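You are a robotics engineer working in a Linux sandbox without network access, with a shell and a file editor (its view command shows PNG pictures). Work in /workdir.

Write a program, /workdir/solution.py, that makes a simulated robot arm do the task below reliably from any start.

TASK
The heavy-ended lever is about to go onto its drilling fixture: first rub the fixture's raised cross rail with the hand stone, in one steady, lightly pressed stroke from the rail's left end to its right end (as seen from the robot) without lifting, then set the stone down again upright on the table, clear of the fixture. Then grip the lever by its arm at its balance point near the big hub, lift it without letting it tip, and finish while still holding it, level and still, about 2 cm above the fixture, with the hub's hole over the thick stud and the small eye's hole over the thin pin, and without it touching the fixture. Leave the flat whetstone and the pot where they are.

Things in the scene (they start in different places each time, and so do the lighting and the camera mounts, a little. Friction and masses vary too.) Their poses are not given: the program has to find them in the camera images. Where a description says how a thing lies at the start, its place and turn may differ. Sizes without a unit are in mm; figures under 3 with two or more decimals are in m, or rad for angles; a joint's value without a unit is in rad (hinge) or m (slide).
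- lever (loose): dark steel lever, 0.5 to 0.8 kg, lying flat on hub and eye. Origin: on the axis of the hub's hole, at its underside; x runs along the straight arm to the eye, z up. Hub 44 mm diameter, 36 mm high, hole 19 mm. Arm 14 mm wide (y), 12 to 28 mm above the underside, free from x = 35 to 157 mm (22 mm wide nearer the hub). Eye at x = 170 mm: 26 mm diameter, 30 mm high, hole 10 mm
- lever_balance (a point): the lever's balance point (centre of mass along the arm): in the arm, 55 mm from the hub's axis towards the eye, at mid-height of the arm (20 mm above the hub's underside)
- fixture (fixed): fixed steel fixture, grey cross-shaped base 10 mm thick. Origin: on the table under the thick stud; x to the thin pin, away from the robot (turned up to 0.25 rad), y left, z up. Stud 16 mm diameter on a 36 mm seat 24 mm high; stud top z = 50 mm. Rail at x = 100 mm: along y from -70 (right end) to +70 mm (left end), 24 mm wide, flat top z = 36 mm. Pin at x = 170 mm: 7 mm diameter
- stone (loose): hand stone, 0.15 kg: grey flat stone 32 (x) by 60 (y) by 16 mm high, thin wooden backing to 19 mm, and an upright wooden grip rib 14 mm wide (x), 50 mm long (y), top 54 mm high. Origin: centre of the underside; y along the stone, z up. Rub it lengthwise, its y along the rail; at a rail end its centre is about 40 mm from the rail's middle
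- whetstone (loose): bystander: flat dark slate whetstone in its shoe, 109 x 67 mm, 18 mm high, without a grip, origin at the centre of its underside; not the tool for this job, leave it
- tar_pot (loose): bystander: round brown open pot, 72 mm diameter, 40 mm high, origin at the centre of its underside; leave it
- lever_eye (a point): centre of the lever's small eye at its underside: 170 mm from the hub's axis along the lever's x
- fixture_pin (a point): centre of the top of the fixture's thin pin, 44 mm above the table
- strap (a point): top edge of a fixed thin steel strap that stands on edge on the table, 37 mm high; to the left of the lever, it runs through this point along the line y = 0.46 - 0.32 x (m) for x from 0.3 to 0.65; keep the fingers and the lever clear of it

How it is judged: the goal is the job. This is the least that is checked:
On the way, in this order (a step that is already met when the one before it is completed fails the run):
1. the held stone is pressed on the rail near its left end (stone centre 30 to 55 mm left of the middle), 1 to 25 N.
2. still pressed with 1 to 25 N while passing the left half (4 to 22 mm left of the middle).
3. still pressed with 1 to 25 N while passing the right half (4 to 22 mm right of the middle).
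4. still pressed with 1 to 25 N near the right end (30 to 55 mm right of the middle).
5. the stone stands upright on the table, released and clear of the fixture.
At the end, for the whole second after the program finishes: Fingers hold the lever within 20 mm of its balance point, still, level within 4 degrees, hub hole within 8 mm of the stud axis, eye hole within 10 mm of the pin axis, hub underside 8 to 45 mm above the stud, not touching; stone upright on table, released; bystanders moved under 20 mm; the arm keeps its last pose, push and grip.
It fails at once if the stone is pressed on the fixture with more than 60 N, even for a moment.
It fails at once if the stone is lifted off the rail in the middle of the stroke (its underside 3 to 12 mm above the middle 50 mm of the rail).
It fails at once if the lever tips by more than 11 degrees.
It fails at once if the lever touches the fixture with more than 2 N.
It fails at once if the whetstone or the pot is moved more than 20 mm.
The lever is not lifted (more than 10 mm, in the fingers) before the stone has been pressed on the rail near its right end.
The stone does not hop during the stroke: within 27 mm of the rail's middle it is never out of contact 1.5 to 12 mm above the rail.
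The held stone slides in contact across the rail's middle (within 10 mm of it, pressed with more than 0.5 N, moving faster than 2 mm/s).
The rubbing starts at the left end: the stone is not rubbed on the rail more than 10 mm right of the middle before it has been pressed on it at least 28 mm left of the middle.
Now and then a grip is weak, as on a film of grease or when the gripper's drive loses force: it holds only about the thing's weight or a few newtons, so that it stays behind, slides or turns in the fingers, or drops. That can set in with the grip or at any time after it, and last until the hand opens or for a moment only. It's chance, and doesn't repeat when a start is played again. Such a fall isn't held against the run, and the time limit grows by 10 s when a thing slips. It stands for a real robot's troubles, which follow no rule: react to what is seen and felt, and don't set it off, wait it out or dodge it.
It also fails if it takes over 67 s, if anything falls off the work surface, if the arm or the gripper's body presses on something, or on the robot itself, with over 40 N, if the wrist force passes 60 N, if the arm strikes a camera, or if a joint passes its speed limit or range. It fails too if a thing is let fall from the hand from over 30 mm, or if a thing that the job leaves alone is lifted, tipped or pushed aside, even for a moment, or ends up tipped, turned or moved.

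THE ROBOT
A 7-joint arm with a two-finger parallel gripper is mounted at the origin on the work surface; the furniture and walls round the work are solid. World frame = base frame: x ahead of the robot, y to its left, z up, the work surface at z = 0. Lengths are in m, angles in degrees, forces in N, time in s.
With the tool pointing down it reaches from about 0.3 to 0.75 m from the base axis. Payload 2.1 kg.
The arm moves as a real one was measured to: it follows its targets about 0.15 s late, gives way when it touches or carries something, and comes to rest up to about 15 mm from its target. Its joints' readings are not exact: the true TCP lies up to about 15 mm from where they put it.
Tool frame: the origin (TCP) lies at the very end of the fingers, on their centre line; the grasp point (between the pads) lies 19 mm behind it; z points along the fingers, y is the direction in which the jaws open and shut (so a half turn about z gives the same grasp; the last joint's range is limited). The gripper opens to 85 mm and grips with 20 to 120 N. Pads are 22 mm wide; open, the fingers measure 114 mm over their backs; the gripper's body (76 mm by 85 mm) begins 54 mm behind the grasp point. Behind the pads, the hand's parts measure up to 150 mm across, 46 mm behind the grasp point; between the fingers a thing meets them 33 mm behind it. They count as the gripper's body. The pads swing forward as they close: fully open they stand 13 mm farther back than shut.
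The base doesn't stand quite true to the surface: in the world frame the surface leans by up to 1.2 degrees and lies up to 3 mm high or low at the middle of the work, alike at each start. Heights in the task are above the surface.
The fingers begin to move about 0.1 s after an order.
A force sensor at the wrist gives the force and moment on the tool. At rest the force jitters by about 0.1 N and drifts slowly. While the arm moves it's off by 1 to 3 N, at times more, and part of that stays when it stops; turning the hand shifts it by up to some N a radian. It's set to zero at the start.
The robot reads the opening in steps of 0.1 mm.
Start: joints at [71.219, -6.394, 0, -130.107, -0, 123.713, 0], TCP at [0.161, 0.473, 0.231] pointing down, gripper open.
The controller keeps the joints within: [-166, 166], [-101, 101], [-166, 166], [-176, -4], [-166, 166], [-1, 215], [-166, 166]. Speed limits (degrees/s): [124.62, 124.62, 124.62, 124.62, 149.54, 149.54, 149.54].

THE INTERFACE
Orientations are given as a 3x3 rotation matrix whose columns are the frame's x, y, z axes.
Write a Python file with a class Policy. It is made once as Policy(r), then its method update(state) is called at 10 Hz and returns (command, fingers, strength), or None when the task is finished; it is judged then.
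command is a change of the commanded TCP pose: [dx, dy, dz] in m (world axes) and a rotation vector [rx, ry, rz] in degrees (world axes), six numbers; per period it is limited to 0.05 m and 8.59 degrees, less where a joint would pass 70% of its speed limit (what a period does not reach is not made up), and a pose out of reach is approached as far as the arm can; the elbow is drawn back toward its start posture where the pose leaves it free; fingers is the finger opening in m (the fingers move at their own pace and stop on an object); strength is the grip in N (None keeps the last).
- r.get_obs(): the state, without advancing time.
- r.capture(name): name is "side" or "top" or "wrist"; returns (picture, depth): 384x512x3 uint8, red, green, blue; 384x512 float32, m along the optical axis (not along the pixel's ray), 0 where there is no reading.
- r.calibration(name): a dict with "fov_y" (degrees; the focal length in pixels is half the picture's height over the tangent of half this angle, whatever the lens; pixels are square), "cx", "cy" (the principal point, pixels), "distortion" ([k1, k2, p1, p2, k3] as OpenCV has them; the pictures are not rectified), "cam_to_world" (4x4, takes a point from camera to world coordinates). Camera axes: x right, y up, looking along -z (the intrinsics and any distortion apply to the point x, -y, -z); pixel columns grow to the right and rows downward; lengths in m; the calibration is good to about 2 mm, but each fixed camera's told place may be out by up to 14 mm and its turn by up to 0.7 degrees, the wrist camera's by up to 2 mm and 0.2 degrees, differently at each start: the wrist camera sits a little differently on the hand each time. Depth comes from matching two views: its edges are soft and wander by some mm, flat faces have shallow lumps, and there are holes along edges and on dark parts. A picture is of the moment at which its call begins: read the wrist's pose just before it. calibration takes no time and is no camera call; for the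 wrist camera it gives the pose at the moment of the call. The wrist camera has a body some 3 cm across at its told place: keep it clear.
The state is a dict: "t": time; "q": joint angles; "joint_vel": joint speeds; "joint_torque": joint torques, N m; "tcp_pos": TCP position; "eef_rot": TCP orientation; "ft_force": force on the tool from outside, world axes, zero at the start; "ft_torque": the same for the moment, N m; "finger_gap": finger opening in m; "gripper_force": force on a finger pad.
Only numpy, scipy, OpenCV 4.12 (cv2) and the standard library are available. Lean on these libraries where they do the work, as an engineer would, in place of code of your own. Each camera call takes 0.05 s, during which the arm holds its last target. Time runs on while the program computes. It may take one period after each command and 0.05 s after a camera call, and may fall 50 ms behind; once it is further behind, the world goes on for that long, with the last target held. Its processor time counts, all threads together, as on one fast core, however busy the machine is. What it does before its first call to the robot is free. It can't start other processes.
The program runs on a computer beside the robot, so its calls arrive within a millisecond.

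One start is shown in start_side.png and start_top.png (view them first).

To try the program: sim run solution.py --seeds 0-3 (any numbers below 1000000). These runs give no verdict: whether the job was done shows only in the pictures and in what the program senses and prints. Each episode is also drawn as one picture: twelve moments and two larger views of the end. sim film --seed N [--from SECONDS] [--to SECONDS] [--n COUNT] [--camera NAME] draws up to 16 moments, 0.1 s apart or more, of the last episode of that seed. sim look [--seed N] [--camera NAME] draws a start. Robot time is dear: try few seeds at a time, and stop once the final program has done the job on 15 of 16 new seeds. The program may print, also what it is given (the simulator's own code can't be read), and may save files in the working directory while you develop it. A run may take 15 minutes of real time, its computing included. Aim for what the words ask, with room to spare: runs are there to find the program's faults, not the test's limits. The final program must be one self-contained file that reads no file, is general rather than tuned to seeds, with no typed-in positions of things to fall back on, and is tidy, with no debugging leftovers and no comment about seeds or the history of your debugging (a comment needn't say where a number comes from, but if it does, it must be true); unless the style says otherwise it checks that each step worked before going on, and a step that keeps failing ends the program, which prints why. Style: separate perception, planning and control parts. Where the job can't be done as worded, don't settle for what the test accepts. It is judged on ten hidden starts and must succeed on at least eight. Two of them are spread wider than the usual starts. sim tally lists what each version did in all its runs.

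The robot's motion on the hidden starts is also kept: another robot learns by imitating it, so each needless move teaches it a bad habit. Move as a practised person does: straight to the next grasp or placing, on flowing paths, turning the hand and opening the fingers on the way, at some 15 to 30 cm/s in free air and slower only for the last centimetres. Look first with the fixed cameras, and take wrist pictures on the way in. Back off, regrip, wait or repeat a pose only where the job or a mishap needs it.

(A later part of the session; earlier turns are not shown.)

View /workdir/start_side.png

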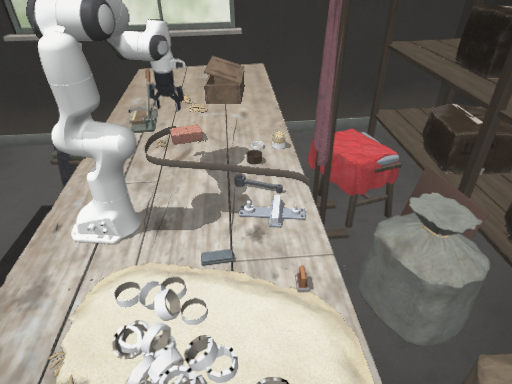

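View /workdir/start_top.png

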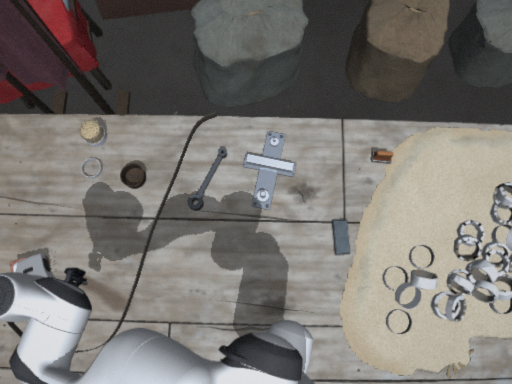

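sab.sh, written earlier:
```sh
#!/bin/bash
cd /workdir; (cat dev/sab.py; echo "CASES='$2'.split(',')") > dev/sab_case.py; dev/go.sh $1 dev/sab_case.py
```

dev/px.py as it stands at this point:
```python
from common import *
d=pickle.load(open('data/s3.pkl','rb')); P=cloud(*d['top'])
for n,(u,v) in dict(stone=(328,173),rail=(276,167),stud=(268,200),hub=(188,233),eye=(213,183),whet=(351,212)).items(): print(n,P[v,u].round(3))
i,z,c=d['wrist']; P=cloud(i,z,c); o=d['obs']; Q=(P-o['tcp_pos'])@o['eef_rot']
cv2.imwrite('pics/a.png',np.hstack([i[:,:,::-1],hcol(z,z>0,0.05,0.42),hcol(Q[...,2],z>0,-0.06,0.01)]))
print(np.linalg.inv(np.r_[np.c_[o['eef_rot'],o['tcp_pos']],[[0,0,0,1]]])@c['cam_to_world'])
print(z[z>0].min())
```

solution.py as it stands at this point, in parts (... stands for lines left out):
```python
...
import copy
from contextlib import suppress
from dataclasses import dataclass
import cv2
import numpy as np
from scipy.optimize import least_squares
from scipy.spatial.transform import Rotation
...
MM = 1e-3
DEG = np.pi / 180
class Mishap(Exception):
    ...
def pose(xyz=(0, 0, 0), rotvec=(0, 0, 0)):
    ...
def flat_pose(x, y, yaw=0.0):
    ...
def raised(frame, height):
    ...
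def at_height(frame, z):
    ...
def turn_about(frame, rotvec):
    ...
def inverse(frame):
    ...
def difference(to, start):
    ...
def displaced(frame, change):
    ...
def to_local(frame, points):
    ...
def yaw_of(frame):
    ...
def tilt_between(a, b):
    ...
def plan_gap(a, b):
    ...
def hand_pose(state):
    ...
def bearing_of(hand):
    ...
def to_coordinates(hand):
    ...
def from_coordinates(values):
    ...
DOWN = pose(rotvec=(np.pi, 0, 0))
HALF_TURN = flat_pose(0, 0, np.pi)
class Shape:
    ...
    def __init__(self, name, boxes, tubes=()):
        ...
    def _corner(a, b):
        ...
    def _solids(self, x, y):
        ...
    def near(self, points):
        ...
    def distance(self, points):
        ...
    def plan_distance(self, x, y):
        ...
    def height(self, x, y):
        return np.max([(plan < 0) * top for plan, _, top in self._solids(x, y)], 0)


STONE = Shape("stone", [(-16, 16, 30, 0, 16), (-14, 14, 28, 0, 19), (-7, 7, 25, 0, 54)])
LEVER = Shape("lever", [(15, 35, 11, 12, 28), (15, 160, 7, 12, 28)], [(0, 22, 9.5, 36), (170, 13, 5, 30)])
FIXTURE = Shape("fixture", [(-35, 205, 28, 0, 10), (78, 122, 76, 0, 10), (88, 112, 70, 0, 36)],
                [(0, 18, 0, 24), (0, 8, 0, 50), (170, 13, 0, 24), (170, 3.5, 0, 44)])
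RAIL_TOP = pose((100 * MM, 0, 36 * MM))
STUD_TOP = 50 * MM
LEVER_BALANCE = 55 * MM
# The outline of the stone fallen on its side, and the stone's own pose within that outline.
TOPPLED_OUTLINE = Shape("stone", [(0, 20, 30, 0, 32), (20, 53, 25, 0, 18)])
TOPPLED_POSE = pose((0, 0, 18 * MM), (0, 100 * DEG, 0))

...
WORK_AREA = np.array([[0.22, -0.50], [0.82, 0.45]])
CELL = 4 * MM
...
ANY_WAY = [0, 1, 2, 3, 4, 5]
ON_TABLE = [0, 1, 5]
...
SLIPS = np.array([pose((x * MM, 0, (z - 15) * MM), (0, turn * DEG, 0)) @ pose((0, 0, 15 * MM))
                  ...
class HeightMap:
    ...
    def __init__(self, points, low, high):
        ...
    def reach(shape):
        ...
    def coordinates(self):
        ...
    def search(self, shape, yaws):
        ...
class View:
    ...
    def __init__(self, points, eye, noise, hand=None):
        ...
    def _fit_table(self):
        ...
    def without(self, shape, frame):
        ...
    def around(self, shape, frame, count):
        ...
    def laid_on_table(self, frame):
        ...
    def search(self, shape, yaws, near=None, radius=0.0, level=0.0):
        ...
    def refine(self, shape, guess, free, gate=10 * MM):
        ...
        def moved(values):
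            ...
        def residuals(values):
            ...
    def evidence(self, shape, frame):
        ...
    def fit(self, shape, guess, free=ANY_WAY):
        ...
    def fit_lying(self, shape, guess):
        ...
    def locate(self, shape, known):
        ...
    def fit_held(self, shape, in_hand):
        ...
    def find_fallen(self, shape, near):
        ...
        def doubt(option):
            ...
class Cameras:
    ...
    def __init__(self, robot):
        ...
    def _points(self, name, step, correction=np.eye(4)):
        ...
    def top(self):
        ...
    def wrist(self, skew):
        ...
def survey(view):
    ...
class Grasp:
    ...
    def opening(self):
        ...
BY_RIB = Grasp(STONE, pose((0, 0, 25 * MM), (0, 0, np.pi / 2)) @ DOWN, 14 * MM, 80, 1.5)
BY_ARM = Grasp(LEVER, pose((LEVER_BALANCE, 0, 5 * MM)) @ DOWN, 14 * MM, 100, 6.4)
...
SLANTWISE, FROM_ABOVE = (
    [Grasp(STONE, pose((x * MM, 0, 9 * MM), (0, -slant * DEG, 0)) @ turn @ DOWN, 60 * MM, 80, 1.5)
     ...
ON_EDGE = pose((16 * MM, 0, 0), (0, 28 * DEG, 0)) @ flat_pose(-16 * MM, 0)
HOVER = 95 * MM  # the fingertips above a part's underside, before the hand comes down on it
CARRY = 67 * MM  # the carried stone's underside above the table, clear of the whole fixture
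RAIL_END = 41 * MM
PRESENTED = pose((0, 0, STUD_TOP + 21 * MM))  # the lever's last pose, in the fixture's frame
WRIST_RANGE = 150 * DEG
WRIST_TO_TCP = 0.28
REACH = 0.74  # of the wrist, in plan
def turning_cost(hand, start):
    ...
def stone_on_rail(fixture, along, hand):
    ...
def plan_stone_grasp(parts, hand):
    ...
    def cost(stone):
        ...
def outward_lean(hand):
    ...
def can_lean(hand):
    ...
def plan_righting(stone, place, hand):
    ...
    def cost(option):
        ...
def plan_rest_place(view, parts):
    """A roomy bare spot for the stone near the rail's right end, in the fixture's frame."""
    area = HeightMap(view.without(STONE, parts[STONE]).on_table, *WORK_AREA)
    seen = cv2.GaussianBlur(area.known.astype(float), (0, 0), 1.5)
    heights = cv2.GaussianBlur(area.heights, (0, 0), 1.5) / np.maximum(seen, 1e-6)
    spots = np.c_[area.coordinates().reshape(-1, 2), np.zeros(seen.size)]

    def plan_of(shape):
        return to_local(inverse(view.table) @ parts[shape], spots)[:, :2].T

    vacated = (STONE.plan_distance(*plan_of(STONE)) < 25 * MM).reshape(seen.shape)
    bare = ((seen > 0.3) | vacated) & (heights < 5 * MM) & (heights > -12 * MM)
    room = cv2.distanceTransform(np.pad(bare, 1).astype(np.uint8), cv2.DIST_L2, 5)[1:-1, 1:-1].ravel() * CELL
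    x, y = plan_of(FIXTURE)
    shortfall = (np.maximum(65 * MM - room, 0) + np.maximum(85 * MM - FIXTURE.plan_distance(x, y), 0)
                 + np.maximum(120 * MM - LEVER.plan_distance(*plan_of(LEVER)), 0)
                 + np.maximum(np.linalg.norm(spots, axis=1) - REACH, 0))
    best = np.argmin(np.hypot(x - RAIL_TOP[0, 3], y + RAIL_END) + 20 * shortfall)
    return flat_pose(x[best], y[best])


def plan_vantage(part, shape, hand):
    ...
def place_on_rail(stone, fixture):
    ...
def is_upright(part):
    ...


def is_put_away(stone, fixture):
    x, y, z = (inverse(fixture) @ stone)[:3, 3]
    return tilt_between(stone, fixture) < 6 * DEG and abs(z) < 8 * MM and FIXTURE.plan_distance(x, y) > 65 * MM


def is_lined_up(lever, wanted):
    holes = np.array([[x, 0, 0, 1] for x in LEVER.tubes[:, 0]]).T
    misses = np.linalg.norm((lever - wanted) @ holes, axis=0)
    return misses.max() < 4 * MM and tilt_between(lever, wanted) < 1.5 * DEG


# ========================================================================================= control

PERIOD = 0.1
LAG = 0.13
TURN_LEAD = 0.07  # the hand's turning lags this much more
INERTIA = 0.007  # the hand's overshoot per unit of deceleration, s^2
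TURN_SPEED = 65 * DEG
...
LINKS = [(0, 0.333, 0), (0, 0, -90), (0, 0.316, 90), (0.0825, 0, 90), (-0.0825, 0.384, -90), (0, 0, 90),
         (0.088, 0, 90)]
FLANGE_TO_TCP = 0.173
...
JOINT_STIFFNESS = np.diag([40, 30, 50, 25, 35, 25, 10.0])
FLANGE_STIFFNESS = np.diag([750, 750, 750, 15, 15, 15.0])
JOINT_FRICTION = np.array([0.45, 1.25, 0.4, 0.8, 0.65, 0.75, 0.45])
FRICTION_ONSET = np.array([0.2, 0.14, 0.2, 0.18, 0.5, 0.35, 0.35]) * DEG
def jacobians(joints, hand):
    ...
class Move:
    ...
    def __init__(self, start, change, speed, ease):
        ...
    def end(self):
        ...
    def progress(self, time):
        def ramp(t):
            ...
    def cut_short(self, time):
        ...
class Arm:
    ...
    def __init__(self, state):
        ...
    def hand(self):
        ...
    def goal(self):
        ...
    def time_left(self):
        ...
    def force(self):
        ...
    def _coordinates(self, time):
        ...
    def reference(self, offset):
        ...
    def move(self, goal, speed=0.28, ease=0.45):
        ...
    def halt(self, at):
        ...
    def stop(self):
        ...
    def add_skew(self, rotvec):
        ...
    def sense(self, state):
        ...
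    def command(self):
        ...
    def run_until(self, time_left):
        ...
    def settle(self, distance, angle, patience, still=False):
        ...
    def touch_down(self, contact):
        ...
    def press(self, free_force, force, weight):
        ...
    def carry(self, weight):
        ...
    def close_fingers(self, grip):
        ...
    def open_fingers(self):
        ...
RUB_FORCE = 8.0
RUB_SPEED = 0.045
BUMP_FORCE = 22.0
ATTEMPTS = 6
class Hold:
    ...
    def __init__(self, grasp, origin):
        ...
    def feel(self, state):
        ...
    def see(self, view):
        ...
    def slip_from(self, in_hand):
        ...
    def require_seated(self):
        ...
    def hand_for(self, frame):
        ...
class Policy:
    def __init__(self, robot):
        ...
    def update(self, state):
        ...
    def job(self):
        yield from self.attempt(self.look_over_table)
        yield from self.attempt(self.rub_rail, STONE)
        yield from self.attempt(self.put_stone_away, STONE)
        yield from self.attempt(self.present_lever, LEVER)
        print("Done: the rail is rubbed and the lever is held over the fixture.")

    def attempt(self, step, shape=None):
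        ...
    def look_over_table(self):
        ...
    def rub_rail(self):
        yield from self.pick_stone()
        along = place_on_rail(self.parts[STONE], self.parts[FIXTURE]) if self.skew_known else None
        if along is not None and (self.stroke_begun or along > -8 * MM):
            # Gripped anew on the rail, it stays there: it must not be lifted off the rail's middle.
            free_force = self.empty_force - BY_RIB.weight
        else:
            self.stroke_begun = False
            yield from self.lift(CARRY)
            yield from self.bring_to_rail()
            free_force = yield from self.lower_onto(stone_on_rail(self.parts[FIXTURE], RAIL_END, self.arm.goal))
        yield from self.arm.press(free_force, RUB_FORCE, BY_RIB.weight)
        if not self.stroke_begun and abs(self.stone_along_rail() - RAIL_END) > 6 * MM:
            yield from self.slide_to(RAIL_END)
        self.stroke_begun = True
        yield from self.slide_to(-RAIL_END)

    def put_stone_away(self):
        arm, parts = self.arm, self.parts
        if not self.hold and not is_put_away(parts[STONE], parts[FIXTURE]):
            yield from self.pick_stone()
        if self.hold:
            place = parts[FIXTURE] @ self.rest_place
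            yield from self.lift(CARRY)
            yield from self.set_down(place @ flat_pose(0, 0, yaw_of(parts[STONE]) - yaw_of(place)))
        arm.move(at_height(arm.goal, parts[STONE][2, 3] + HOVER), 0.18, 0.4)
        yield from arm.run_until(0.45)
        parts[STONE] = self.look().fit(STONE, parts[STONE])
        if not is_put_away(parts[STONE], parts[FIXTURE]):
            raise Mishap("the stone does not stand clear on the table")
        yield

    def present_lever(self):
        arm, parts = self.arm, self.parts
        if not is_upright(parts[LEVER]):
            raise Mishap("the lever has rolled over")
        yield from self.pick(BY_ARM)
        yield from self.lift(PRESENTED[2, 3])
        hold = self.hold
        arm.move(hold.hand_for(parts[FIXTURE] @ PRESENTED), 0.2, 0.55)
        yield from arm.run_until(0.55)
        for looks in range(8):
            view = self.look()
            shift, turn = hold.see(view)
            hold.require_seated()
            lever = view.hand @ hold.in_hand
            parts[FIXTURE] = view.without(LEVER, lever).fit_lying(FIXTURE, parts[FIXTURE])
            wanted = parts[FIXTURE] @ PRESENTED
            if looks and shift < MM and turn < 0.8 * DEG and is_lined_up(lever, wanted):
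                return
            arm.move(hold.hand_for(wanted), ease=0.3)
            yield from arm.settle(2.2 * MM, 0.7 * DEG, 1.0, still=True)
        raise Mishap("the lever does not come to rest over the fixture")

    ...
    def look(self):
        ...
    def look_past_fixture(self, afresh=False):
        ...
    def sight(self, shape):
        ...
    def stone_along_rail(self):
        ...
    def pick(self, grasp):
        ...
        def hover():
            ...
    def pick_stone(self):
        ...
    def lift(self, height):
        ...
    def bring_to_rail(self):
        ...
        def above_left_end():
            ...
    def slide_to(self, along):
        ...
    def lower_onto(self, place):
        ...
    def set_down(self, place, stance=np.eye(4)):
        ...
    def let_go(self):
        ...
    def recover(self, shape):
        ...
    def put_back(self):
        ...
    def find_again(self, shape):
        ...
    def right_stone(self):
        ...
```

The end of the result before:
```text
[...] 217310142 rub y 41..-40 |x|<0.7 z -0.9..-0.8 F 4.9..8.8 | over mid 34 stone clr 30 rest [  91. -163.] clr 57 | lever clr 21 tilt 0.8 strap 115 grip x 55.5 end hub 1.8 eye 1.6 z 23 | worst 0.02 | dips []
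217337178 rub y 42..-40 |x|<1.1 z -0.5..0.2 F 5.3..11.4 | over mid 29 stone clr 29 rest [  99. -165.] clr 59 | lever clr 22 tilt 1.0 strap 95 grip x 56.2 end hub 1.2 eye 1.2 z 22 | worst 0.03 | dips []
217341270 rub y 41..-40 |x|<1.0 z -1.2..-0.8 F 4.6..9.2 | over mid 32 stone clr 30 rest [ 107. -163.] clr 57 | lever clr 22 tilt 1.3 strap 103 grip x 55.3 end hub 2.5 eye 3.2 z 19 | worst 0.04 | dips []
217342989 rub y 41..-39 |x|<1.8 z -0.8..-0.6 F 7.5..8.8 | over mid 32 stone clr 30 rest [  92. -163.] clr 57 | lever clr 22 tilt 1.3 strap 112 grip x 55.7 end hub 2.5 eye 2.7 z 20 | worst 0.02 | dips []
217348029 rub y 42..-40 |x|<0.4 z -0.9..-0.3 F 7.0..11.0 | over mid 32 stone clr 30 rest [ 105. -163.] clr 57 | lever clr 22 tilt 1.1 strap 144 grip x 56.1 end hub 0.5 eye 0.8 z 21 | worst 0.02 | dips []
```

```bash
cd /workdir; python3 - <<'E'
s=open('solution.py').read()
def rep(a,b):
    global s
    assert s.count(a)==1,(s.count(a),a)
    s=s.replace(a,b)
rep("RAIL_TOP = pose(",'FIXTURE_FOOTPRINT = Shape("fixture", [(-35, 205, 76, 0, 10)])\nRAIL_TOP = pose(')
rep("np.maximum(85 * MM - FIXTURE.plan_distance(x, y), 0)","np.maximum(80 * MM - FIXTURE_FOOTPRINT.plan_distance(x, y), 0)")
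rep('''    return tilt_between(stone, fixture) < 6 * DEG and abs(z) < 8 * MM and FIXTURE.plan_distance(x, y) > 65 * MM
''','''    standing = tilt_between(stone, fixture) < 6 * DEG and abs(z) < 10 * MM
    return standing and FIXTURE_FOOTPRINT.plan_distance(x, y) > 50 * MM
''')
rep('''def is_lined_up(lever, wanted):
    holes = np.array([[x, 0, 0, 1] for x in LEVER.tubes[:, 0]]).T
    misses = np.linalg.norm((lever - wanted) @ holes, axis=0)
    return misses.max() < 4 * MM and tilt_between(lever, wanted) < 1.5 * DEG
''','''def hole_misses(lever, wanted):
    """How far the hub's hole and the eye's hole are from where they should be."""
    holes = np.array([[x, 0, 0, 1] for x in LEVER.tubes[:, 0]]).T
    return np.linalg.norm((lever - wanted) @ holes, axis=0)
''')
rep('''            if looks and shift < MM and turn < 0.8 * DEG and is_lined_up(lever, wanted):
                return
''','''            misses, tilt = hole_misses(lever, wanted), tilt_between(lever, wanted)
            if looks and shift < MM and turn < 0.8 * DEG and misses.max() < 4.5 * MM and tilt < 1.5 * DEG:
                print(f"Done: the lever is held over the fixture, its hub {misses[0] / MM:.1f} mm and its eye "
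                      f"{misses[1] / MM:.1f} mm from their places, {tilt / DEG:.1f} degrees from level.")
                return
''')
rep('''        print("Done: the rail is rubbed and the lever is held over the fixture.")\n''','')
open('solution.py','w').write(s)
E
cat > dev/t3.py <<'E'
import pickle,glob,os
exec(open('/workdir/solution.py').read())
class Fake:
    def __init__(s,p): s.p=p
    def calibration(s,n): return s.p[3]
    def capture(s,n): return s.p[1:3]
    def get_obs(s): return s.p[4]
def proj(P,c):
    f=192/np.tan(np.radians(c['fov_y'])/2); q=to_local(np.array(c['cam_to_world']),P)*[1,-1,-1]
    return cv2.projectPoints(q,np.zeros(3),np.zeros(3),np.array([[f,0,c['cx']],[0,f,c['cy']],[0,0,1]]),np.array(c['distortion']))[0][:,0]
ims=[];tops=[]
for fn in sorted(glob.glob('logs/*'),key=os.path.getmtime)[-8:]:
    log,pics,_=pickle.load(open(fn,'rb')); p=pics[-1]; v=Cameras(Fake(p)).wrist(np.zeros(3)); L=v.hand@log[-1]['inh']; F=v.hand@inverse(log[-1]['hand'])@log[-1]['fix']
    print('free-fit in-hand turn',np.degrees(Rotation.from_matrix((inverse(L)@v.refine(LEVER,L,ANY_WAY))[:3,:3]).as_rotvec()).round(1))
    im=cv2.resize(np.clip(p[1][50:350,170:370,::-1]*1.6,0,255).astype(np.uint8),None,fx=3,fy=3,interpolation=cv2.INTER_CUBIC); a=np.linspace(0,6.28,24)
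    def dots(T,P,col):
        for u in proj(np.array(P)*MM@T[:3,:3].T+T[:3,3],p[3]): cv2.circle(im,tuple(np.round((u-[170,50]+.5)*3-.5).astype(int)),1,col,-1)
    dots(L,list(np.c_[22*np.cos(a),22*np.sin(a),36+0*a])+[[x,y,28] for x in range(36,100,4) for y in(-7,7)],(0,0,255))
    dots(F,list(np.c_[8*np.cos(a),8*np.sin(a),50+0*a])+[[x,y,10] for x in range(-35,78,8) for y in(-28,28)]+[[88,y,36] for y in range(-70,71,7)],(0,255,0))
    ims.append(im)
    tv=Cameras(Fake(pics[0])).top(); S=survey(tv); R=S[FIXTURE]@plan_rest_place(tv,S); t=pics[0][1][:,:,::-1].copy()
    cv2.circle(t,tuple(proj(R[None,:3,3],pics[0][3])[0].astype(int)),11,(0,0,255),1); tops.append(t[90:320,150:450]); print('   rest',(plan_rest_place(tv,S)[:2,3]*1e3).round())
cv2.imwrite('pics/a.png',np.hstack(ims[:3])); cv2.imwrite('pics/b.png',np.vstack([np.hstack(tops[:4]),np.hstack(tops[4:])]))
E
python3 dev/t3.py; dev/sab.sh 15 stone_stay,stroke,lever_stay | grep -v drawn; dev/sab.sh 16 stone_left | grep -v drawn; python3 dev/audit.py 2
```

View /workdir/pics/a.png

View /workdir/pics/b.png

```text
free-fit in-hand turn [ 0.2 -0.1  0.2]
   rest [  60. -158.]
free-fit in-hand turn [ 0.  -0.   0.5]
   rest [  92. -156.]
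free-fit in-hand turn [ 0.2 -0.  -0. ]
   rest [ 156. -157.]
free-fit in-hand turn [-0.1 -0.1  0.7]
   rest [  94. -157.]
free-fit in-hand turn [-0.2 -0.1  0.7]
   rest [  99. -159.]
free-fit in-hand turn [-0.1 -0.   0.5]
   rest [ 110. -156.]
free-fit in-hand turn [ 0.3  0.  -0.2]
   rest [  95. -156.]
free-fit in-hand turn [-0.   0.   0.9]
   rest [  93. -156.]
seed 15: ran (29.63 s, 0.53 s of it while the program computed)
  peaks (forces smoothed over 0.04 s; joint_speed as a share of its limit): {'wrist_N': 9.39, 'joint_speed': 0.57}
  printed:
      [test] loosened stone_stay at 5.4 [ 236. -337.   -1.]
    5.8 s, rub rail: the stone slips as it is lifted.
    6.1 s, rub rail: the stone has left the fingers.
      [test] loosened stroke at 12.6 [101.  15.  35.]
    12.9 s, rub rail: the fingers slide down the stone's rib.
      [test] loosened lever_stay at 23.8 [ 71. 147.  -0.]
    24.2 s, present lever: the lever slips as it is lifted.
    24.5 s, present lever: the lever has left the fingers.
    Done: the lever is held over the fixture, its hub 1.5 mm and its eye 2.0 mm from their places, 0.3 degrees from level.
    log 217489757_2471 skew [-1.1 -1.6  1.6] held in fixture frame [-0.1, -1.1, 72.0, -0.1, -0.3, 0.2]
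1 run
seed 16: ran (26.04 s, 0.24 s of it while the program computed)
  peaks (forces smoothed over 0.04 s; joint_speed as a share of its limit): {'wrist_N': 12.22, 'joint_speed': 0.58}
  printed:
    5.4 s, rub rail: the grip on the stone has lost its force.
    5.7 s, rub rail: the stone has left the fingers.
      [test] loosened stone_left at 12.0 [98. 39. 66.]
    12.5 s, rub rail: the stone has slid in the fingers.
    Done: the lever is held over the fixture, its hub 1.2 mm and its eye 0.8 mm from their places, 0.1 degrees from level.
    log 217573449_2496 skew [-0.8 -0.8  2.4] held in fixture frame [0.2, -1.1, 70.7, 0.0, 0.1, 0.3]
1 run
217489757 rub y 41..-40 |x|<2.2 z -3.5..-0.6 F 1.3..10.6 | over mid 34 stone clr 30 rest [  94. -158.] clr 52 | lever clr 21 tilt 0.9 strap 115 grip x 54.7 end hub 1.1 eye 0.6 z 22 | worst 2.63 | dips [ 5.6 12.8 24. ]
217573449 rub y 37..-41 |x|<0.8 z -0.0..0.6 F 7.6..9.2 | over mid 30 stone clr 29 rest [  92. -158.] clr 52 | lever clr 20 tilt 0.9 strap 212 grip x 56.2 end hub 1.0 eye 0.8 z 21 | worst 3.56 | dips [ 5.3  5.4  5.6 12.2 12.4]
```

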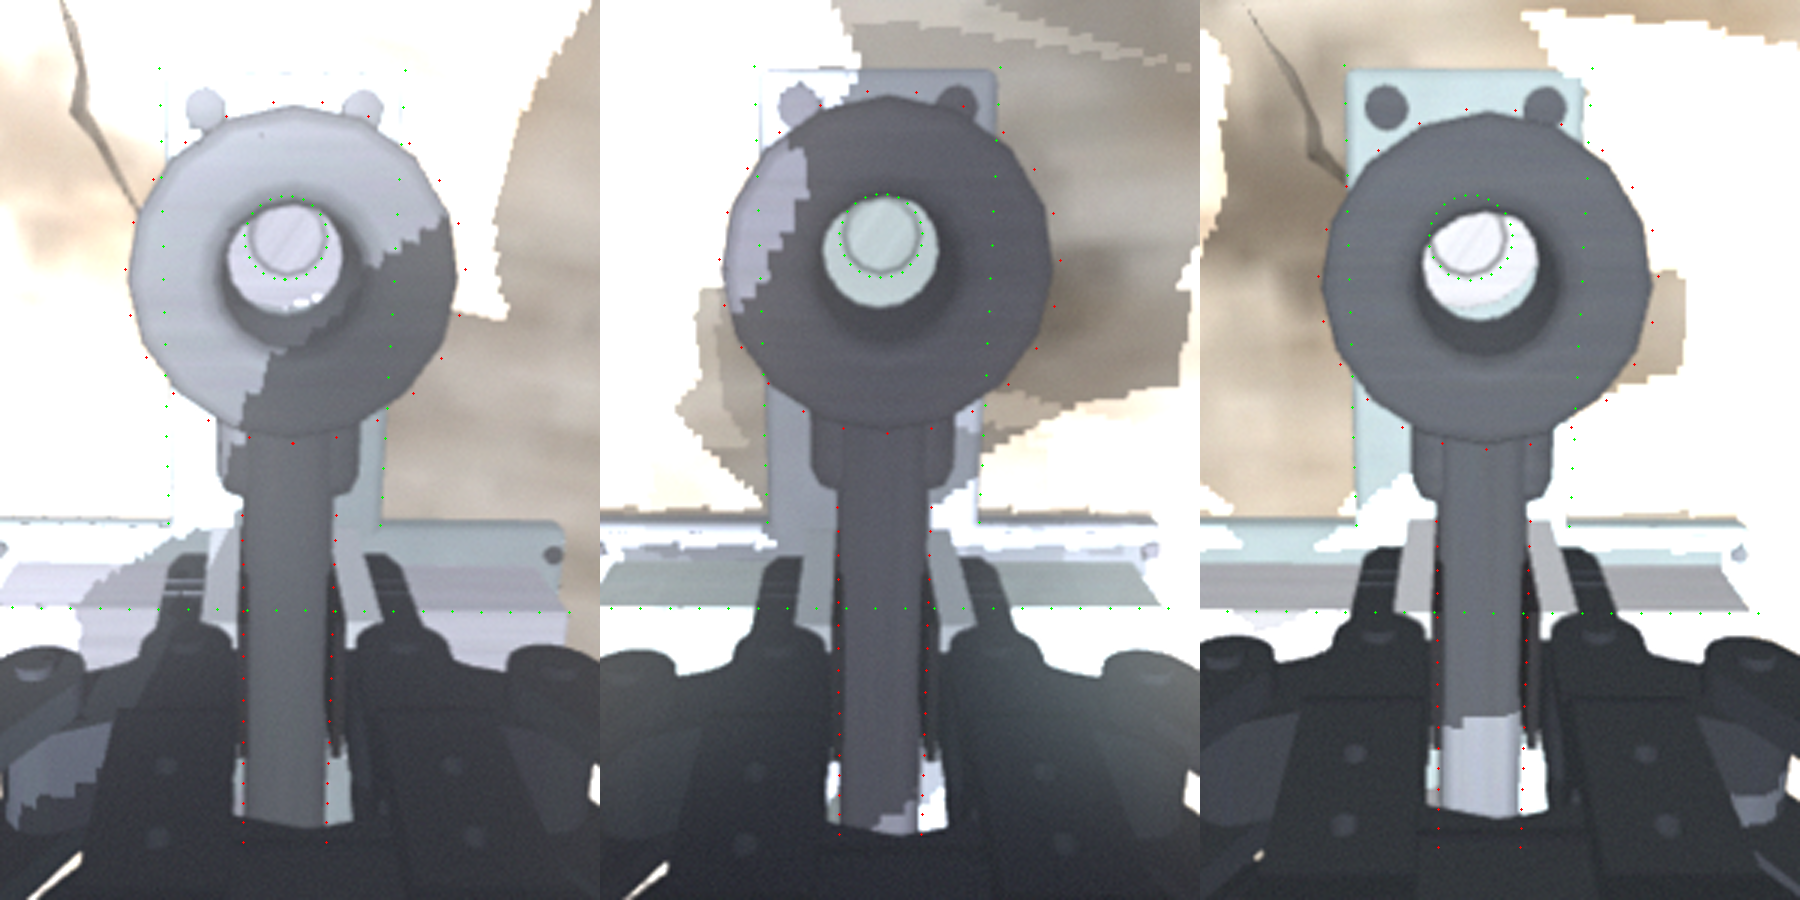

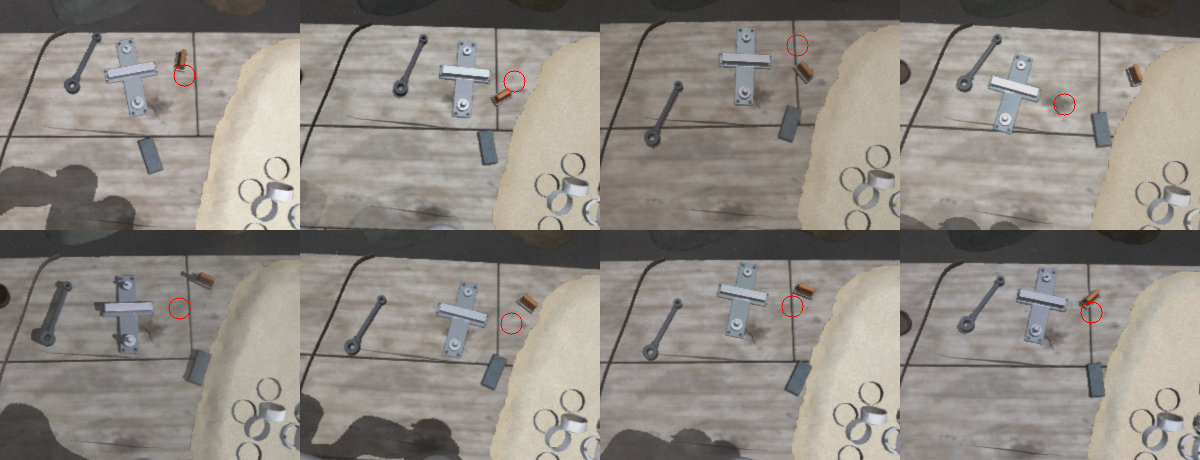

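```bash
cd /workdir; python3 - <<'E'
import pickle,glob,numpy as np
for tag in ('217299229','217337178'):
    log=pickle.load(open(glob.glob('logs/%s*'%tag)[0],'rb'))[0]
    w=None
    for a,b in zip(log,log[1:]):
        n='/'.join(x for x in b['w'].split('/')[1:] if x not in('run_until','pick_stone'))
        if n!=w: print('\n%5.1f %-44s'%(b['st']['t'],n),end=''); w=n
        print('%.0f'%(100*np.linalg.norm(b['st']['tcp_pos']-a['st']['tcp_pos'])/(b['st']['t']-a['st']['t'])),end=' ')
    print()
E
awk 'length>120{print FILENAME": "FNR}' solution.py; python3 -m pyflakes solution.py 2>&1 | head -3; wc -l solution.py; sed -n '/^class Policy/,$p' solution.py
```

```text

  0.7 rub_rail/pick                               0 0 0 5 14 23 27 27 27 28 29 29 28 28 28 28 28 27 27 27 27 29 30 28 26 27 27 28 28 29 30 26 20 11 6 7 7 9 12 14 10 
  4.9 rub_rail/pick/close_fingers                 6 2 1 
  5.2 rub_rail/lift                               1 1 2 6 
  5.7 rub_rail/bring_to_rail                      12 15 12 12 16 21 22 22 23 25 23 
  6.9 rub_rail/lower_onto/touch_down              16 17 10 4 4 5 6 5 3 1 1 2 2 
  8.2 rub_rail/press                              1 
  8.3 rub_rail/slide_to                           0 0 0 1 3 5 5 5 5 5 5 5 5 5 5 5 5 5 5 5 4 2 1 
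 10.6 put_stone_away/lift                         0 0 1 3 
 11.1 put_stone_away/set_down                     6 8 8 7 11 17 21 
 11.8 put_stone_away/set_down/lower_onto/touch_down21 18 11 10 12 14 13 9 4 1 1 2 2 1 
 13.2 put_stone_away/set_down/let_go/open_fingers 0 0 
 13.4 put_stone_away                              1 1 1 4 10 
 14.0 present_lever/pick                          16 15 12 7 13 21 25 26 26 28 28 28 27 26 27 28 28 27 27 27 25 14 3 5 10 14 15 13 13 11 
 17.1 present_lever/pick/close_fingers            6 2 0 
 17.4 present_lever/lift                          1 1 1 6 12 
 17.9 present_lever                               15 15 10 7 10 16 19 19 19 20 20 20 20 20 
 19.4 present_lever/settle                        20 19 15 17 12 6 2 1 0 1 1 0 1 0 0 0 
 21.0                                             0 

  0.5 rub_rail/pick                               0 0 0 5 14 23 27 27 27 28 29 29 28 28 28 28 28 27 27 27 28 29 30 26 26 27 27 28 29 30 28 27 27 27 26 21 12 5 5 9 13 13 13 10 
  5.0 rub_rail/pick/close_fingers                 5 2 1 
  5.3 rub_rail/lift                               1 0 2 7 
  5.8 rub_rail/bring_to_rail                      12 15 11 10 14 19 22 24 24 25 25 25 25 23 
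  7.3 rub_rail/lower_onto/touch_down              17 18 11 3 3 4 6 6 4 2 2 2 2 1 
  8.7 rub_rail/press                              0 
  8.8 rub_rail/slide_to                           0 0 0 0 2 4 4 5 5 6 5 5 5 4 4 4 5 5 5 4 4 3 1 
 11.1 put_stone_away/lift                         0 0 2 3 
 11.6 put_stone_away/set_down                     6 7 7 6 12 19 22 
 12.3 put_stone_away/set_down/lower_onto/touch_down21 17 9 8 11 14 14 10 5 2 2 2 2 
 13.6 put_stone_away/set_down/let_go/open_fingers 1 0 
 13.8 put_stone_away                              1 1 1 4 9 
 14.4 present_lever/pick                          16 15 13 8 12 19 22 22 22 23 24 24 23 23 23 23 23 23 22 22 18 9 2 3 8 13 15 13 13 10 
 17.5 present_lever/pick/close_fingers            5 2 0 
 17.8 present_lever/lift                          1 0 1 5 
 18.2 present_lever                               11 16 13 11 11 17 20 20 19 19 20 
 19.4 present_lever/settle                        20 19 15 16 11 4 0 0 0 
 20.3                                             0 
1109 solution.py
class Policy:
    def __init__(self, robot):
        self.robot = robot
        self.cameras = Cameras(robot)
        self.arm = Arm(robot.get_obs())
        self.parts = {}  # where each part was last seen
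        self.fallen = set()  # parts that may no longer lie flat on the table
        self.rest_place = None
        self.hold = None
        self.empty_force = 0.0  # the wrist force just before the fingers closed
        self.aligned = self.skew_known = self.stroke_begun = False
        self.script = self.job()

    def update(self, state):
        arm = self.arm
        last_force = arm.force
        arm.sense(state)
        felt = self.hold and self.hold.feel(state)
        if arm.force > BUMP_FORCE > last_force:
            arm.halt(raised(arm.hand, 5 * MM))
            felt = felt or Mishap("the hand has run into something")
        try:
            if felt:
                self.script.throw(felt)
            else:
                next(self.script)
        except StopIteration:
            return None
        except Mishap as mishap:
            print(f"Giving up: {mishap}.")
            return None
        arm.sense(self.robot.get_obs())
        return arm.command()

    def job(self):
        yield from self.attempt(self.look_over_table)
        yield from self.attempt(self.rub_rail, STONE)
        yield from self.attempt(self.put_stone_away, STONE)
        yield from self.attempt(self.present_lever, LEVER)

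    def attempt(self, step, shape=None):
        name = step.__name__.replace("_", " ")
        for count in range(ATTEMPTS):
            try:
                if count and shape:
                    yield from self.recover(shape)
                yield from step()
                return
            except Mishap as mishap:
                reason = str(mishap)
                print(f"{self.arm.state['t']:.1f} s, {name}: {reason}.")
        raise Mishap(f"'{name}' failed {ATTEMPTS} times, at last because {reason}")

    # --------------------------------------------------------------------------------------- steps

    def look_over_table(self):
        view = self.cameras.top()
        self.parts = survey(view)
        self.rest_place = plan_rest_place(view, self.parts)
        yield

    def rub_rail(self):
        yield from self.pick_stone()
        along = place_on_rail(self.parts[STONE], self.parts[FIXTURE]) if self.skew_known else None
        if along is not None and (self.stroke_begun or along > -8 * MM):
            # Gripped anew on the rail, it stays there: it must not be lifted off the rail's middle.
            free_force = self.empty_force - BY_RIB.weight
        else:
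            self.stroke_begun = False
            yield from self.lift(CARRY)
            yield from self.bring_to_rail()
            free_force = yield from self.lower_onto(stone_on_rail(self.parts[FIXTURE], RAIL_END, self.arm.goal))
        yield from self.arm.press(free_force, RUB_FORCE, BY_RIB.weight)
        if not self.stroke_begun and abs(self.stone_along_rail() - RAIL_END) > 6 * MM:
            yield from self.slide_to(RAIL_END)
        self.stroke_begun = True
        yield from self.slide_to(-RAIL_END)

    def put_stone_away(self):
        arm, parts = self.arm, self.parts
        if not self.hold and not is_put_away(parts[STONE], parts[FIXTURE]):
            yield from self.pick_stone()
        if self.hold:
            place = parts[FIXTURE] @ self.rest_place
            yield from self.lift(CARRY)
            yield from self.set_down(place @ flat_pose(0, 0, yaw_of(parts[STONE]) - yaw_of(place)))
        arm.move(at_height(arm.goal, parts[STONE][2, 3] + HOVER), 0.18, 0.4)
        yield from arm.run_until(0.45)
        parts[STONE] = self.look().fit(STONE, parts[STONE])
        if not is_put_away(parts[STONE], parts[FIXTURE]):
            raise Mishap("the stone does not stand clear on the table")
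        yield

    def present_lever(self):
        arm, parts = self.arm, self.parts
        if not is_upright(parts[LEVER]):
            raise Mishap("the lever has rolled over")
        yield from self.pick(BY_ARM)
        yield from self.lift(PRESENTED[2, 3])
        hold = self.hold
        arm.move(hold.hand_for(parts[FIXTURE] @ PRESENTED), 0.2, 0.55)
        yield from arm.run_until(0.55)
        for looks in range(8):
            view = self.look()
            shift, turn = hold.see(view)
            hold.require_seated()
            lever = view.hand @ hold.in_hand
            parts[FIXTURE] = view.without(LEVER, lever).fit_lying(FIXTURE, parts[FIXTURE])
            wanted = parts[FIXTURE] @ PRESENTED
            misses, tilt = hole_misses(lever, wanted), tilt_between(lever, wanted)
            if looks and shift < MM and turn < 0.8 * DEG and misses.max() < 4.5 * MM and tilt < 1.5 * DEG:
                print(f"Done: the lever is held over the fixture, its hub {misses[0] / MM:.1f} mm and its eye "
                      f"{misses[1] / MM:.1f} mm from their places, {tilt / DEG:.1f} degrees from level.")
                return
            arm.move(hold.hand_for(wanted), ease=0.3)
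            yield from arm.settle(2.2 * MM, 0.7 * DEG, 1.0, still=True)
        raise Mishap("the lever does not come to rest over the fixture")

    # ------------------------------------------------------------------------------------- looking

    def look(self):
        return self.cameras.wrist(self.arm.skew)

    def look_past_fixture(self, afresh=False):
        """A view less the fixture, which is found afresh if it was last sighted from elsewhere."""
        view, fixture = self.look(), self.parts[FIXTURE]
        if afresh:
            with suppress(Mishap):
                fixture = view.locate(FIXTURE, fixture)
        return view.without(FIXTURE, fixture)

    def sight(self, shape):
        """Renew the pose of a part at rest."""
        known = self.parts[shape]
        if shape in self.fallen:
            seen = self.look_past_fixture(afresh=True).fit(shape, known)
        else:
            seen = self.look().locate(shape, known)
        if not self.aligned:
            # The top camera and the arm disagree by much the same shift for all the parts.
            shift = pose(seen[:3, 3] - known[:3, 3])
            self.parts.update({other: shift @ frame for other, frame in self.parts.items()})
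            self.aligned = True
        self.parts[shape] = seen

    def stone_along_rail(self):
        """See that the held stone sits well in the fingers and on the rail; returns its place along the rail."""
        view = self.look_past_fixture()
        self.hold.see(view)
        self.hold.require_seated()
        self.parts[STONE] = view.hand @ self.hold.in_hand
        along = place_on_rail(self.parts[STONE], self.parts[FIXTURE])
        if along is None:
            raise Mishap("the stone is not on the rail")
        return along

    # ------------------------------------------------------------------------------------ handling

    def pick(self, grasp):
        arm, parts, shape = self.arm, self.parts, grasp.shape
        arm.opening = grasp.opening

        def hover():
            return at_height(parts[shape] @ grasp.hand, parts[shape][2, 3] + HOVER)

        offset = difference(parts[shape] @ grasp.hand, arm.goal)
        if np.linalg.norm(offset[:2]) > 12 * MM or np.linalg.norm(offset[3:]) > 12 * DEG:
            arm.move(hover())
            yield from arm.run_until(0.2)
            self.sight(shape)
            arm.move(hover(), ease=0.3)
        arm.move(parts[shape] @ grasp.hand, 0.16, 0.5)
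        force, corrected = arm.force, False
        while arm.time_left > 0:
            if not corrected and arm.time_left < 0.6:
                self.sight(shape)
                arm.move(parts[shape] @ grasp.hand, ease=0.2)
                corrected = True
            if arm.force - force > 12:
                raise Mishap(f"the fingers met something on the way to the {shape.name}")
            yield
        yield from arm.settle(3 * MM, 1.5 * DEG, 1.0)
        if plan_gap(arm.hand, arm.goal) > 10 * MM:
            raise Mishap(f"the hand cannot reach the {shape.name}")
        self.empty_force = arm.force
        yield from arm.close_fingers(grasp.force)
        if abs(arm.state["finger_gap"] - grasp.width) > 5 * MM:
            raise Mishap(f"the fingers did not close on the {shape.name}")
        self.hold = Hold(grasp, parts[shape])
        self.hold.see(self.look_past_fixture())
        self.hold.require_seated()

    def pick_stone(self):
        if not is_upright(self.parts[STONE]):
            yield from self.right_stone()
        self.parts[STONE] = plan_stone_grasp(self.parts, self.arm.goal)
        yield from self.pick(BY_RIB)

    def lift(self, height):
        """Raise the held part to a height above the table, and see that it comes along."""
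        arm, hold = self.arm, self.hold
        rise = max(height - (inverse(self.parts[FIXTURE]) @ arm.goal @ hold.in_hand)[2, 3], 15 * MM)
        hold.airborne = True
        arm.carry(hold.grasp.weight)
        arm.move(raised(arm.goal, rise), 0.16, 0.4)
        yield from arm.run_until(0.4)
        if rise > 40 * MM:
            shift, turn = hold.see(self.look_past_fixture())
            if shift > 5 * MM or turn > 4 * DEG:
                raise Mishap(f"the {hold.shape.name} slips as it is lifted")

    def bring_to_rail(self):
        arm, hold, parts = self.arm, self.hold, self.parts

        def above_left_end():
            start = stone_on_rail(parts[FIXTURE], RAIL_END, arm.goal)
            return hold.hand_for(start @ pose((0, 0, CARRY - RAIL_TOP[2, 3])))

        arm.move(above_left_end(), 0.24, 0.5)
        yield from arm.run_until(0.5)
        view = self.look()
        hold.see(view)
        fixture = view.without(STONE, view.hand @ hold.in_hand).locate(FIXTURE, parts[FIXTURE])
        if not self.skew_known:
            # The top camera knows the fixture's orientation better than the joint readings know the hand's.
            skew = difference(fixture, parts[FIXTURE])[3:]
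            fixture = turn_about(view.hand, -skew) @ fixture
            arm.add_skew(skew)
            self.skew_known = True
        parts[FIXTURE] = fixture
        hold.refuges.append(stone_on_rail(fixture, RAIL_END, arm.goal))
        arm.move(above_left_end(), ease=0.3)
        yield from arm.run_until(0.35)

    def slide_to(self, along):
        """Draw the pressed stone along the rail."""
        arm, hold, fixture = self.arm, self.hold, self.parts[FIXTURE]
        height_error = (inverse(fixture @ RAIL_TOP) @ arm.goal @ hold.in_hand)[2, 3]
        arm.move(raised(hold.hand_for(stone_on_rail(fixture, along, arm.goal)), height_error), RUB_SPEED, 0.35)
        height, in_hand = arm.hand[2, 3], hold.in_hand
        while arm.time_left > -0.15:
            yield
            height += 0.15 * (arm.hand[2, 3] - height)
            if height - arm.hand[2, 3] > 2.5 * MM:
                raise Mishap("the fingers slide down the stone's rib")
        if abs(self.stone_along_rail() - along) > 7 * MM or hold.slip_from(in_hand)[0] > 3 * MM:
            raise Mishap("the stone has not kept up with the hand")

    def lower_onto(self, place):
        self.hold.refuges = [place]
        free_force = yield from self.arm.touch_down(self.hold.hand_for(place))
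        self.hold.airborne = False
        return free_force

    def set_down(self, place, stance=np.eye(4)):
        """Carry the lifted part to a place on the table, lower it there in the given stance and let go."""
        arm, hold = self.arm, self.hold
        hold.refuges = [place @ stance]
        arm.move(hold.hand_for(place @ raised(stance, CARRY)), 0.22)
        yield from arm.run_until(0.4)
        view = self.look()
        hold.see(view)
        yield from self.lower_onto(view.laid_on_table(place) @ stance)
        yield from self.let_go()

    def let_go(self):
        if self.hold:
            self.parts[self.hold.shape] = self.arm.hand @ self.hold.in_hand
        self.hold = None
        yield from self.arm.open_fingers()

    # ------------------------------------------------------------------------------------ recovery

    def recover(self, shape):
        """Put down a slipping part, open the hand and find the part again."""
        self.arm.stop()
        if self.hold and self.hold.airborne:
            yield from self.put_back()
        yield from self.let_go()
        yield from self.arm.run_until(0)
        yield from self.find_again(shape)

    def put_back(self):
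        """Lower the held part onto the nearest safe place."""
        arm, hold = self.arm, self.hold
        hold.trusted = False
        yield from arm.run_until(0.1)
        with suppress(Mishap):
            hold.see(self.look_past_fixture())
        part = arm.goal @ hold.in_hand
        place = min(hold.refuges, key=lambda refuge: plan_gap(refuge, part))
        if plan_gap(place, part) > 12 * MM:
            arm.move(hold.hand_for(at_height(place, max(part[2, 3], self.parts[FIXTURE][2, 3] + CARRY))), 0.2, 0.5)
            yield from arm.run_until(0.3)
            with suppress(Mishap):
                hold.see(self.look_past_fixture())
        elif part[2, 3] - place[2, 3] < 4 * MM:
            return
        yield from self.lower_onto(place)

    def find_again(self, shape):
        """Look for a part that is out of the hand, first from here and then from higher up."""
        arm, parts = self.arm, self.parts
        self.fallen.add(shape)
        view = self.look_past_fixture(afresh=True)
        for guess in (parts[shape], view.laid_on_table(parts[shape])):
            with suppress(Mishap):
                found = view.fit(shape, view.refine(shape, guess, ANY_WAY))
                if is_upright(found) and tilt_between(arm.goal, DOWN) < 15 * DEG:
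                    parts[shape] = found
                    return
        vantage = plan_vantage(parts[shape], shape, arm.goal)
        arm.move(at_height(arm.goal, vantage[2, 3]), 0.2)
        yield from arm.run_until(0.5)
        arm.move(vantage, 0.2)
        yield from arm.run_until(0.1)
        parts[shape] = self.look_past_fixture(afresh=True).find_fallen(shape, parts[shape])

    def right_stone(self):
        """Stand a stone that has fallen on its side upright at its rest place."""
        parts = self.parts
        for _ in range(2):
            if abs(parts[STONE][2, 0]) < np.cos(40 * DEG):
                raise Mishap("the stone lies in a way that it cannot be righted from")
            if parts[STONE][2, 0] > 0:
                parts[STONE] = parts[STONE] @ HALF_TURN
            grasp, place, stance = plan_righting(parts[STONE], parts[FIXTURE] @ self.rest_place, self.arm.goal)
            yield from self.pick(grasp)
            yield from self.lift(CARRY + 20 * MM)
            yield from self.set_down(place, stance)
            yield from self.find_again(STONE)
            if is_upright(parts[STONE]):
                return
        raise Mishap("the stone did not drop onto its face")
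```

```bash
cd /workdir; python3 - <<'E'
s=open('solution.py').read()
def rep(a,b):
    global s
    assert s.count(a)==1,(s.count(a),a)
    s=s.replace(a,b)
rep('''            yield from arm.run_until(0.2)
            self.sight(shape)''','''            # The small stone can hide behind the fingers until the hand is nearly over it.
            yield from arm.run_until(0.2 if shape is STONE else 0.3)
            self.sight(shape)''')
rep('''        arm.move(above_left_end(), ease=0.3)
        yield from arm.run_until(0.35)''','''        arm.move(above_left_end(), ease=0.3)
        yield from arm.run_until(0.45)''')
rep("arm.move(at_height(arm.goal, parts[STONE][2, 3] + HOVER), 0.18, 0.4)","arm.move(at_height(arm.goal, max(arm.goal[2, 3], parts[STONE][2, 3] + HOVER)), 0.18, 0.4)")
rep('''        self.aligned = self.skew_known = self.stroke_begun = False
''','''        self.aligned = False  # the top camera's poses have been shifted to agree with the arm
        self.skew_known = False
        self.stroke_begun = False
''')
rep('''class Policy:
''','''class Policy:
    """Runs the job as a generator, one period a call; a mishap is thrown into the step under way."""

''')
open('solution.py','w').write(s)
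E
cat > dev/t4.py <<'E'
import pickle,glob,os
exec(open('/workdir/solution.py').read())
class Fake:
    def __init__(s,p): s.p=p
    def calibration(s,n): return s.p[3]
    def capture(s,n): return s.p[1:3]
seen=set()
for fn in sorted(glob.glob('logs/*')):
    p=pickle.load(open(fn,'rb'))[1][0]; k=tuple(np.round(p[3]['cam_to_world'][:3,3],4))
    if k in seen: continue
    seen.add(k); v=Cameras(Fake(p)).top(); S=survey(v); o=''
    for sh,y in ((FIXTURE,np.arange(-35,36,5)),(LEVER,np.arange(-180,180,6)),(STONE,np.arange(0,180,15))):
        a=HeightMap(v.on_table,*WORK_AREA).search(sh,y*DEG)[1]; e=v.evidence(sh,S[sh]); v=v.without(sh,S[sh]); b=HeightMap(v.on_table,*WORK_AREA).search(sh,y*DEG)[1]
        o+='%s %.2f/%.2f ev %.2f (%4.0f %4.0f %4.0f) | '%(sh.name,a,b,e[1]/e[0],*S[sh][:2,3]*1e3,yaw_of(S[sh])/DEG)
    print(o)
E
OMP_NUM_THREADS=1 python3 dev/t4.py
```

```text
fixture 0.07/0.50 ev 0.00 ( 475   33  -14) | lever 0.11/0.42 ev 0.00 ( 366  271  -25) | stone 0.12/0.40 ev 0.00 ( 542 -144  152) | 
fixture 0.09/0.50 ev 0.00 ( 423  -27   13) | lever 0.13/0.43 ev 0.00 ( 411  208  -29) | stone 0.19/0.45 ev 0.01 ( 623 -275  150) | 
fixture 0.08/0.50 ev 0.01 ( 458 -164    2) | lever 0.13/0.43 ev 0.00 ( 436  130  -34) | stone 0.14/0.45 ev 0.00 ( 636 -356   26) | 
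fixture 0.09/0.50 ev 0.00 ( 451  -32  -13) | lever 0.11/0.42 ev 0.00 ( 426  231  -35) | stone 0.14/0.44 ev 0.00 ( 582 -285  172) | 
fixture 0.09/0.50 ev 0.00 ( 438  -48  -12) | lever 0.12/0.42 ev 0.00 ( 499  145  -36) | stone 0.19/0.43 ev 0.00 ( 603 -178   85) | 
fixture 0.10/0.50 ev 0.00 ( 427  -30   -7) | lever 0.12/0.42 ev 0.00 ( 404  185  -37) | stone 0.15/0.42 ev 0.00 ( 513 -246  146) | 
fixture 0.11/0.50 ev 0.00 ( 453 -129   -3) | lever 0.15/0.45 ev 0.00 ( 549  109  -32) | stone 0.11/0.43 ev 0.00 ( 641 -305   47) | 
fixture 0.08/0.50 ev 0.01 ( 476   11   -7) | lever 0.20/0.45 ev 0.00 ( 424  213  -22) | stone 0.12/0.44 ev 0.00 ( 589 -190   36) | 
fixture 0.08/0.50 ev 0.00 ( 473 -114  -10) | lever 0.13/0.45 ev 0.00 ( 391  221  -22) | stone 0.17/0.42 ev 0.02 ( 510 -306   10) | 
fixture 0.08/0.50 ev 0.00 ( 481 -160  -13) | lever 0.15/0.43 ev 0.00 ( 512  208  -36) | stone 0.18/0.41 ev 0.00 ( 612 -347   94) | 
fixture 0.09/0.50 ev 0.00 ( 451 -148    8) | lever 0.13/0.43 ev 0.00 ( 513  133  -31) | stone 0.16/0.41 ev 0.00 ( 549 -311   21) | 
fixture 0.10/0.50 ev 0.01 ( 437  -49    7) | lever 0.20/0.43 ev 0.00 ( 486  214  -22) | stone 0.19/0.44 ev 0.00 ( 627 -240    4) | 
fixture 0.09/0.50 ev 0.00 ( 488   20   -7) | lever 0.15/0.42 ev 0.00 ( 418  227  -38) | stone 0.11/0.43 ev 0.00 ( 671 -130   36) | 
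fixture 0.08/0.50 ev 0.00 ( 440   14   -8) | lever 0.12/0.42 ev 0.00 ( 462  255  -36) | stone 0.20/0.44 ev 0.01 ( 577 -324   91) | 
fixture 0.08/0.50 ev 0.00 ( 487  -20   11) | lever 0.12/0.44 ev 0.00 ( 538  173  -24) | stone 0.16/0.47 ev 0.00 ( 618 -156   82) | 
fixture 0.09/0.50 ev 0.00 ( 454 -117   -5) | lever 0.15/0.46 ev 0.00 ( 501   70  -23) | stone 0.10/0.40 ev 0.01 ( 486 -233   33) | 
fixture 0.09/0.50 ev 0.00 ( 475  -45   -4) | lever 0.18/0.44 ev 0.00 ( 346  227  -27) | stone 0.12/0.42 ev 0.00 ( 538 -223  125) | 
fixture 0.10/0.50 ev 0.00 ( 423   69  -13) | lever 0.14/0.44 ev 0.00 ( 523  195  -31) | stone 0.14/0.41 ev 0.00 ( 578 -311  104) | 
fixture 0.09/0.50 ev 0.00 ( 440  -38    1) | lever 0.17/0.45 ev 0.00 ( 449  203  -20) | stone 0.16/0.39 ev 0.00 ( 625 -276  153) | 
fixture 0.08/0.50 ev 0.00 ( 448  -69  -12) | lever 0.14/0.44 ev 0.00 ( 426  237  -29) | stone 0.16/0.42 ev 0.01 ( 588 -290  144) | 
fixture 0.10/0.50 ev 0.00 ( 513  -23  -13) | lever 0.19/0.45 ev 0.00 ( 428  234  -28) | stone 0.16/0.42 ev 0.01 ( 619 -231  160) | 
fixture 0.08/0.50 ev 0.00 ( 508  -36  -11) | lever 0.16/0.43 ev 0.00 ( 527  171  -35) | stone 0.11/0.43 ev 0.00 ( 613 -204   43) |
```

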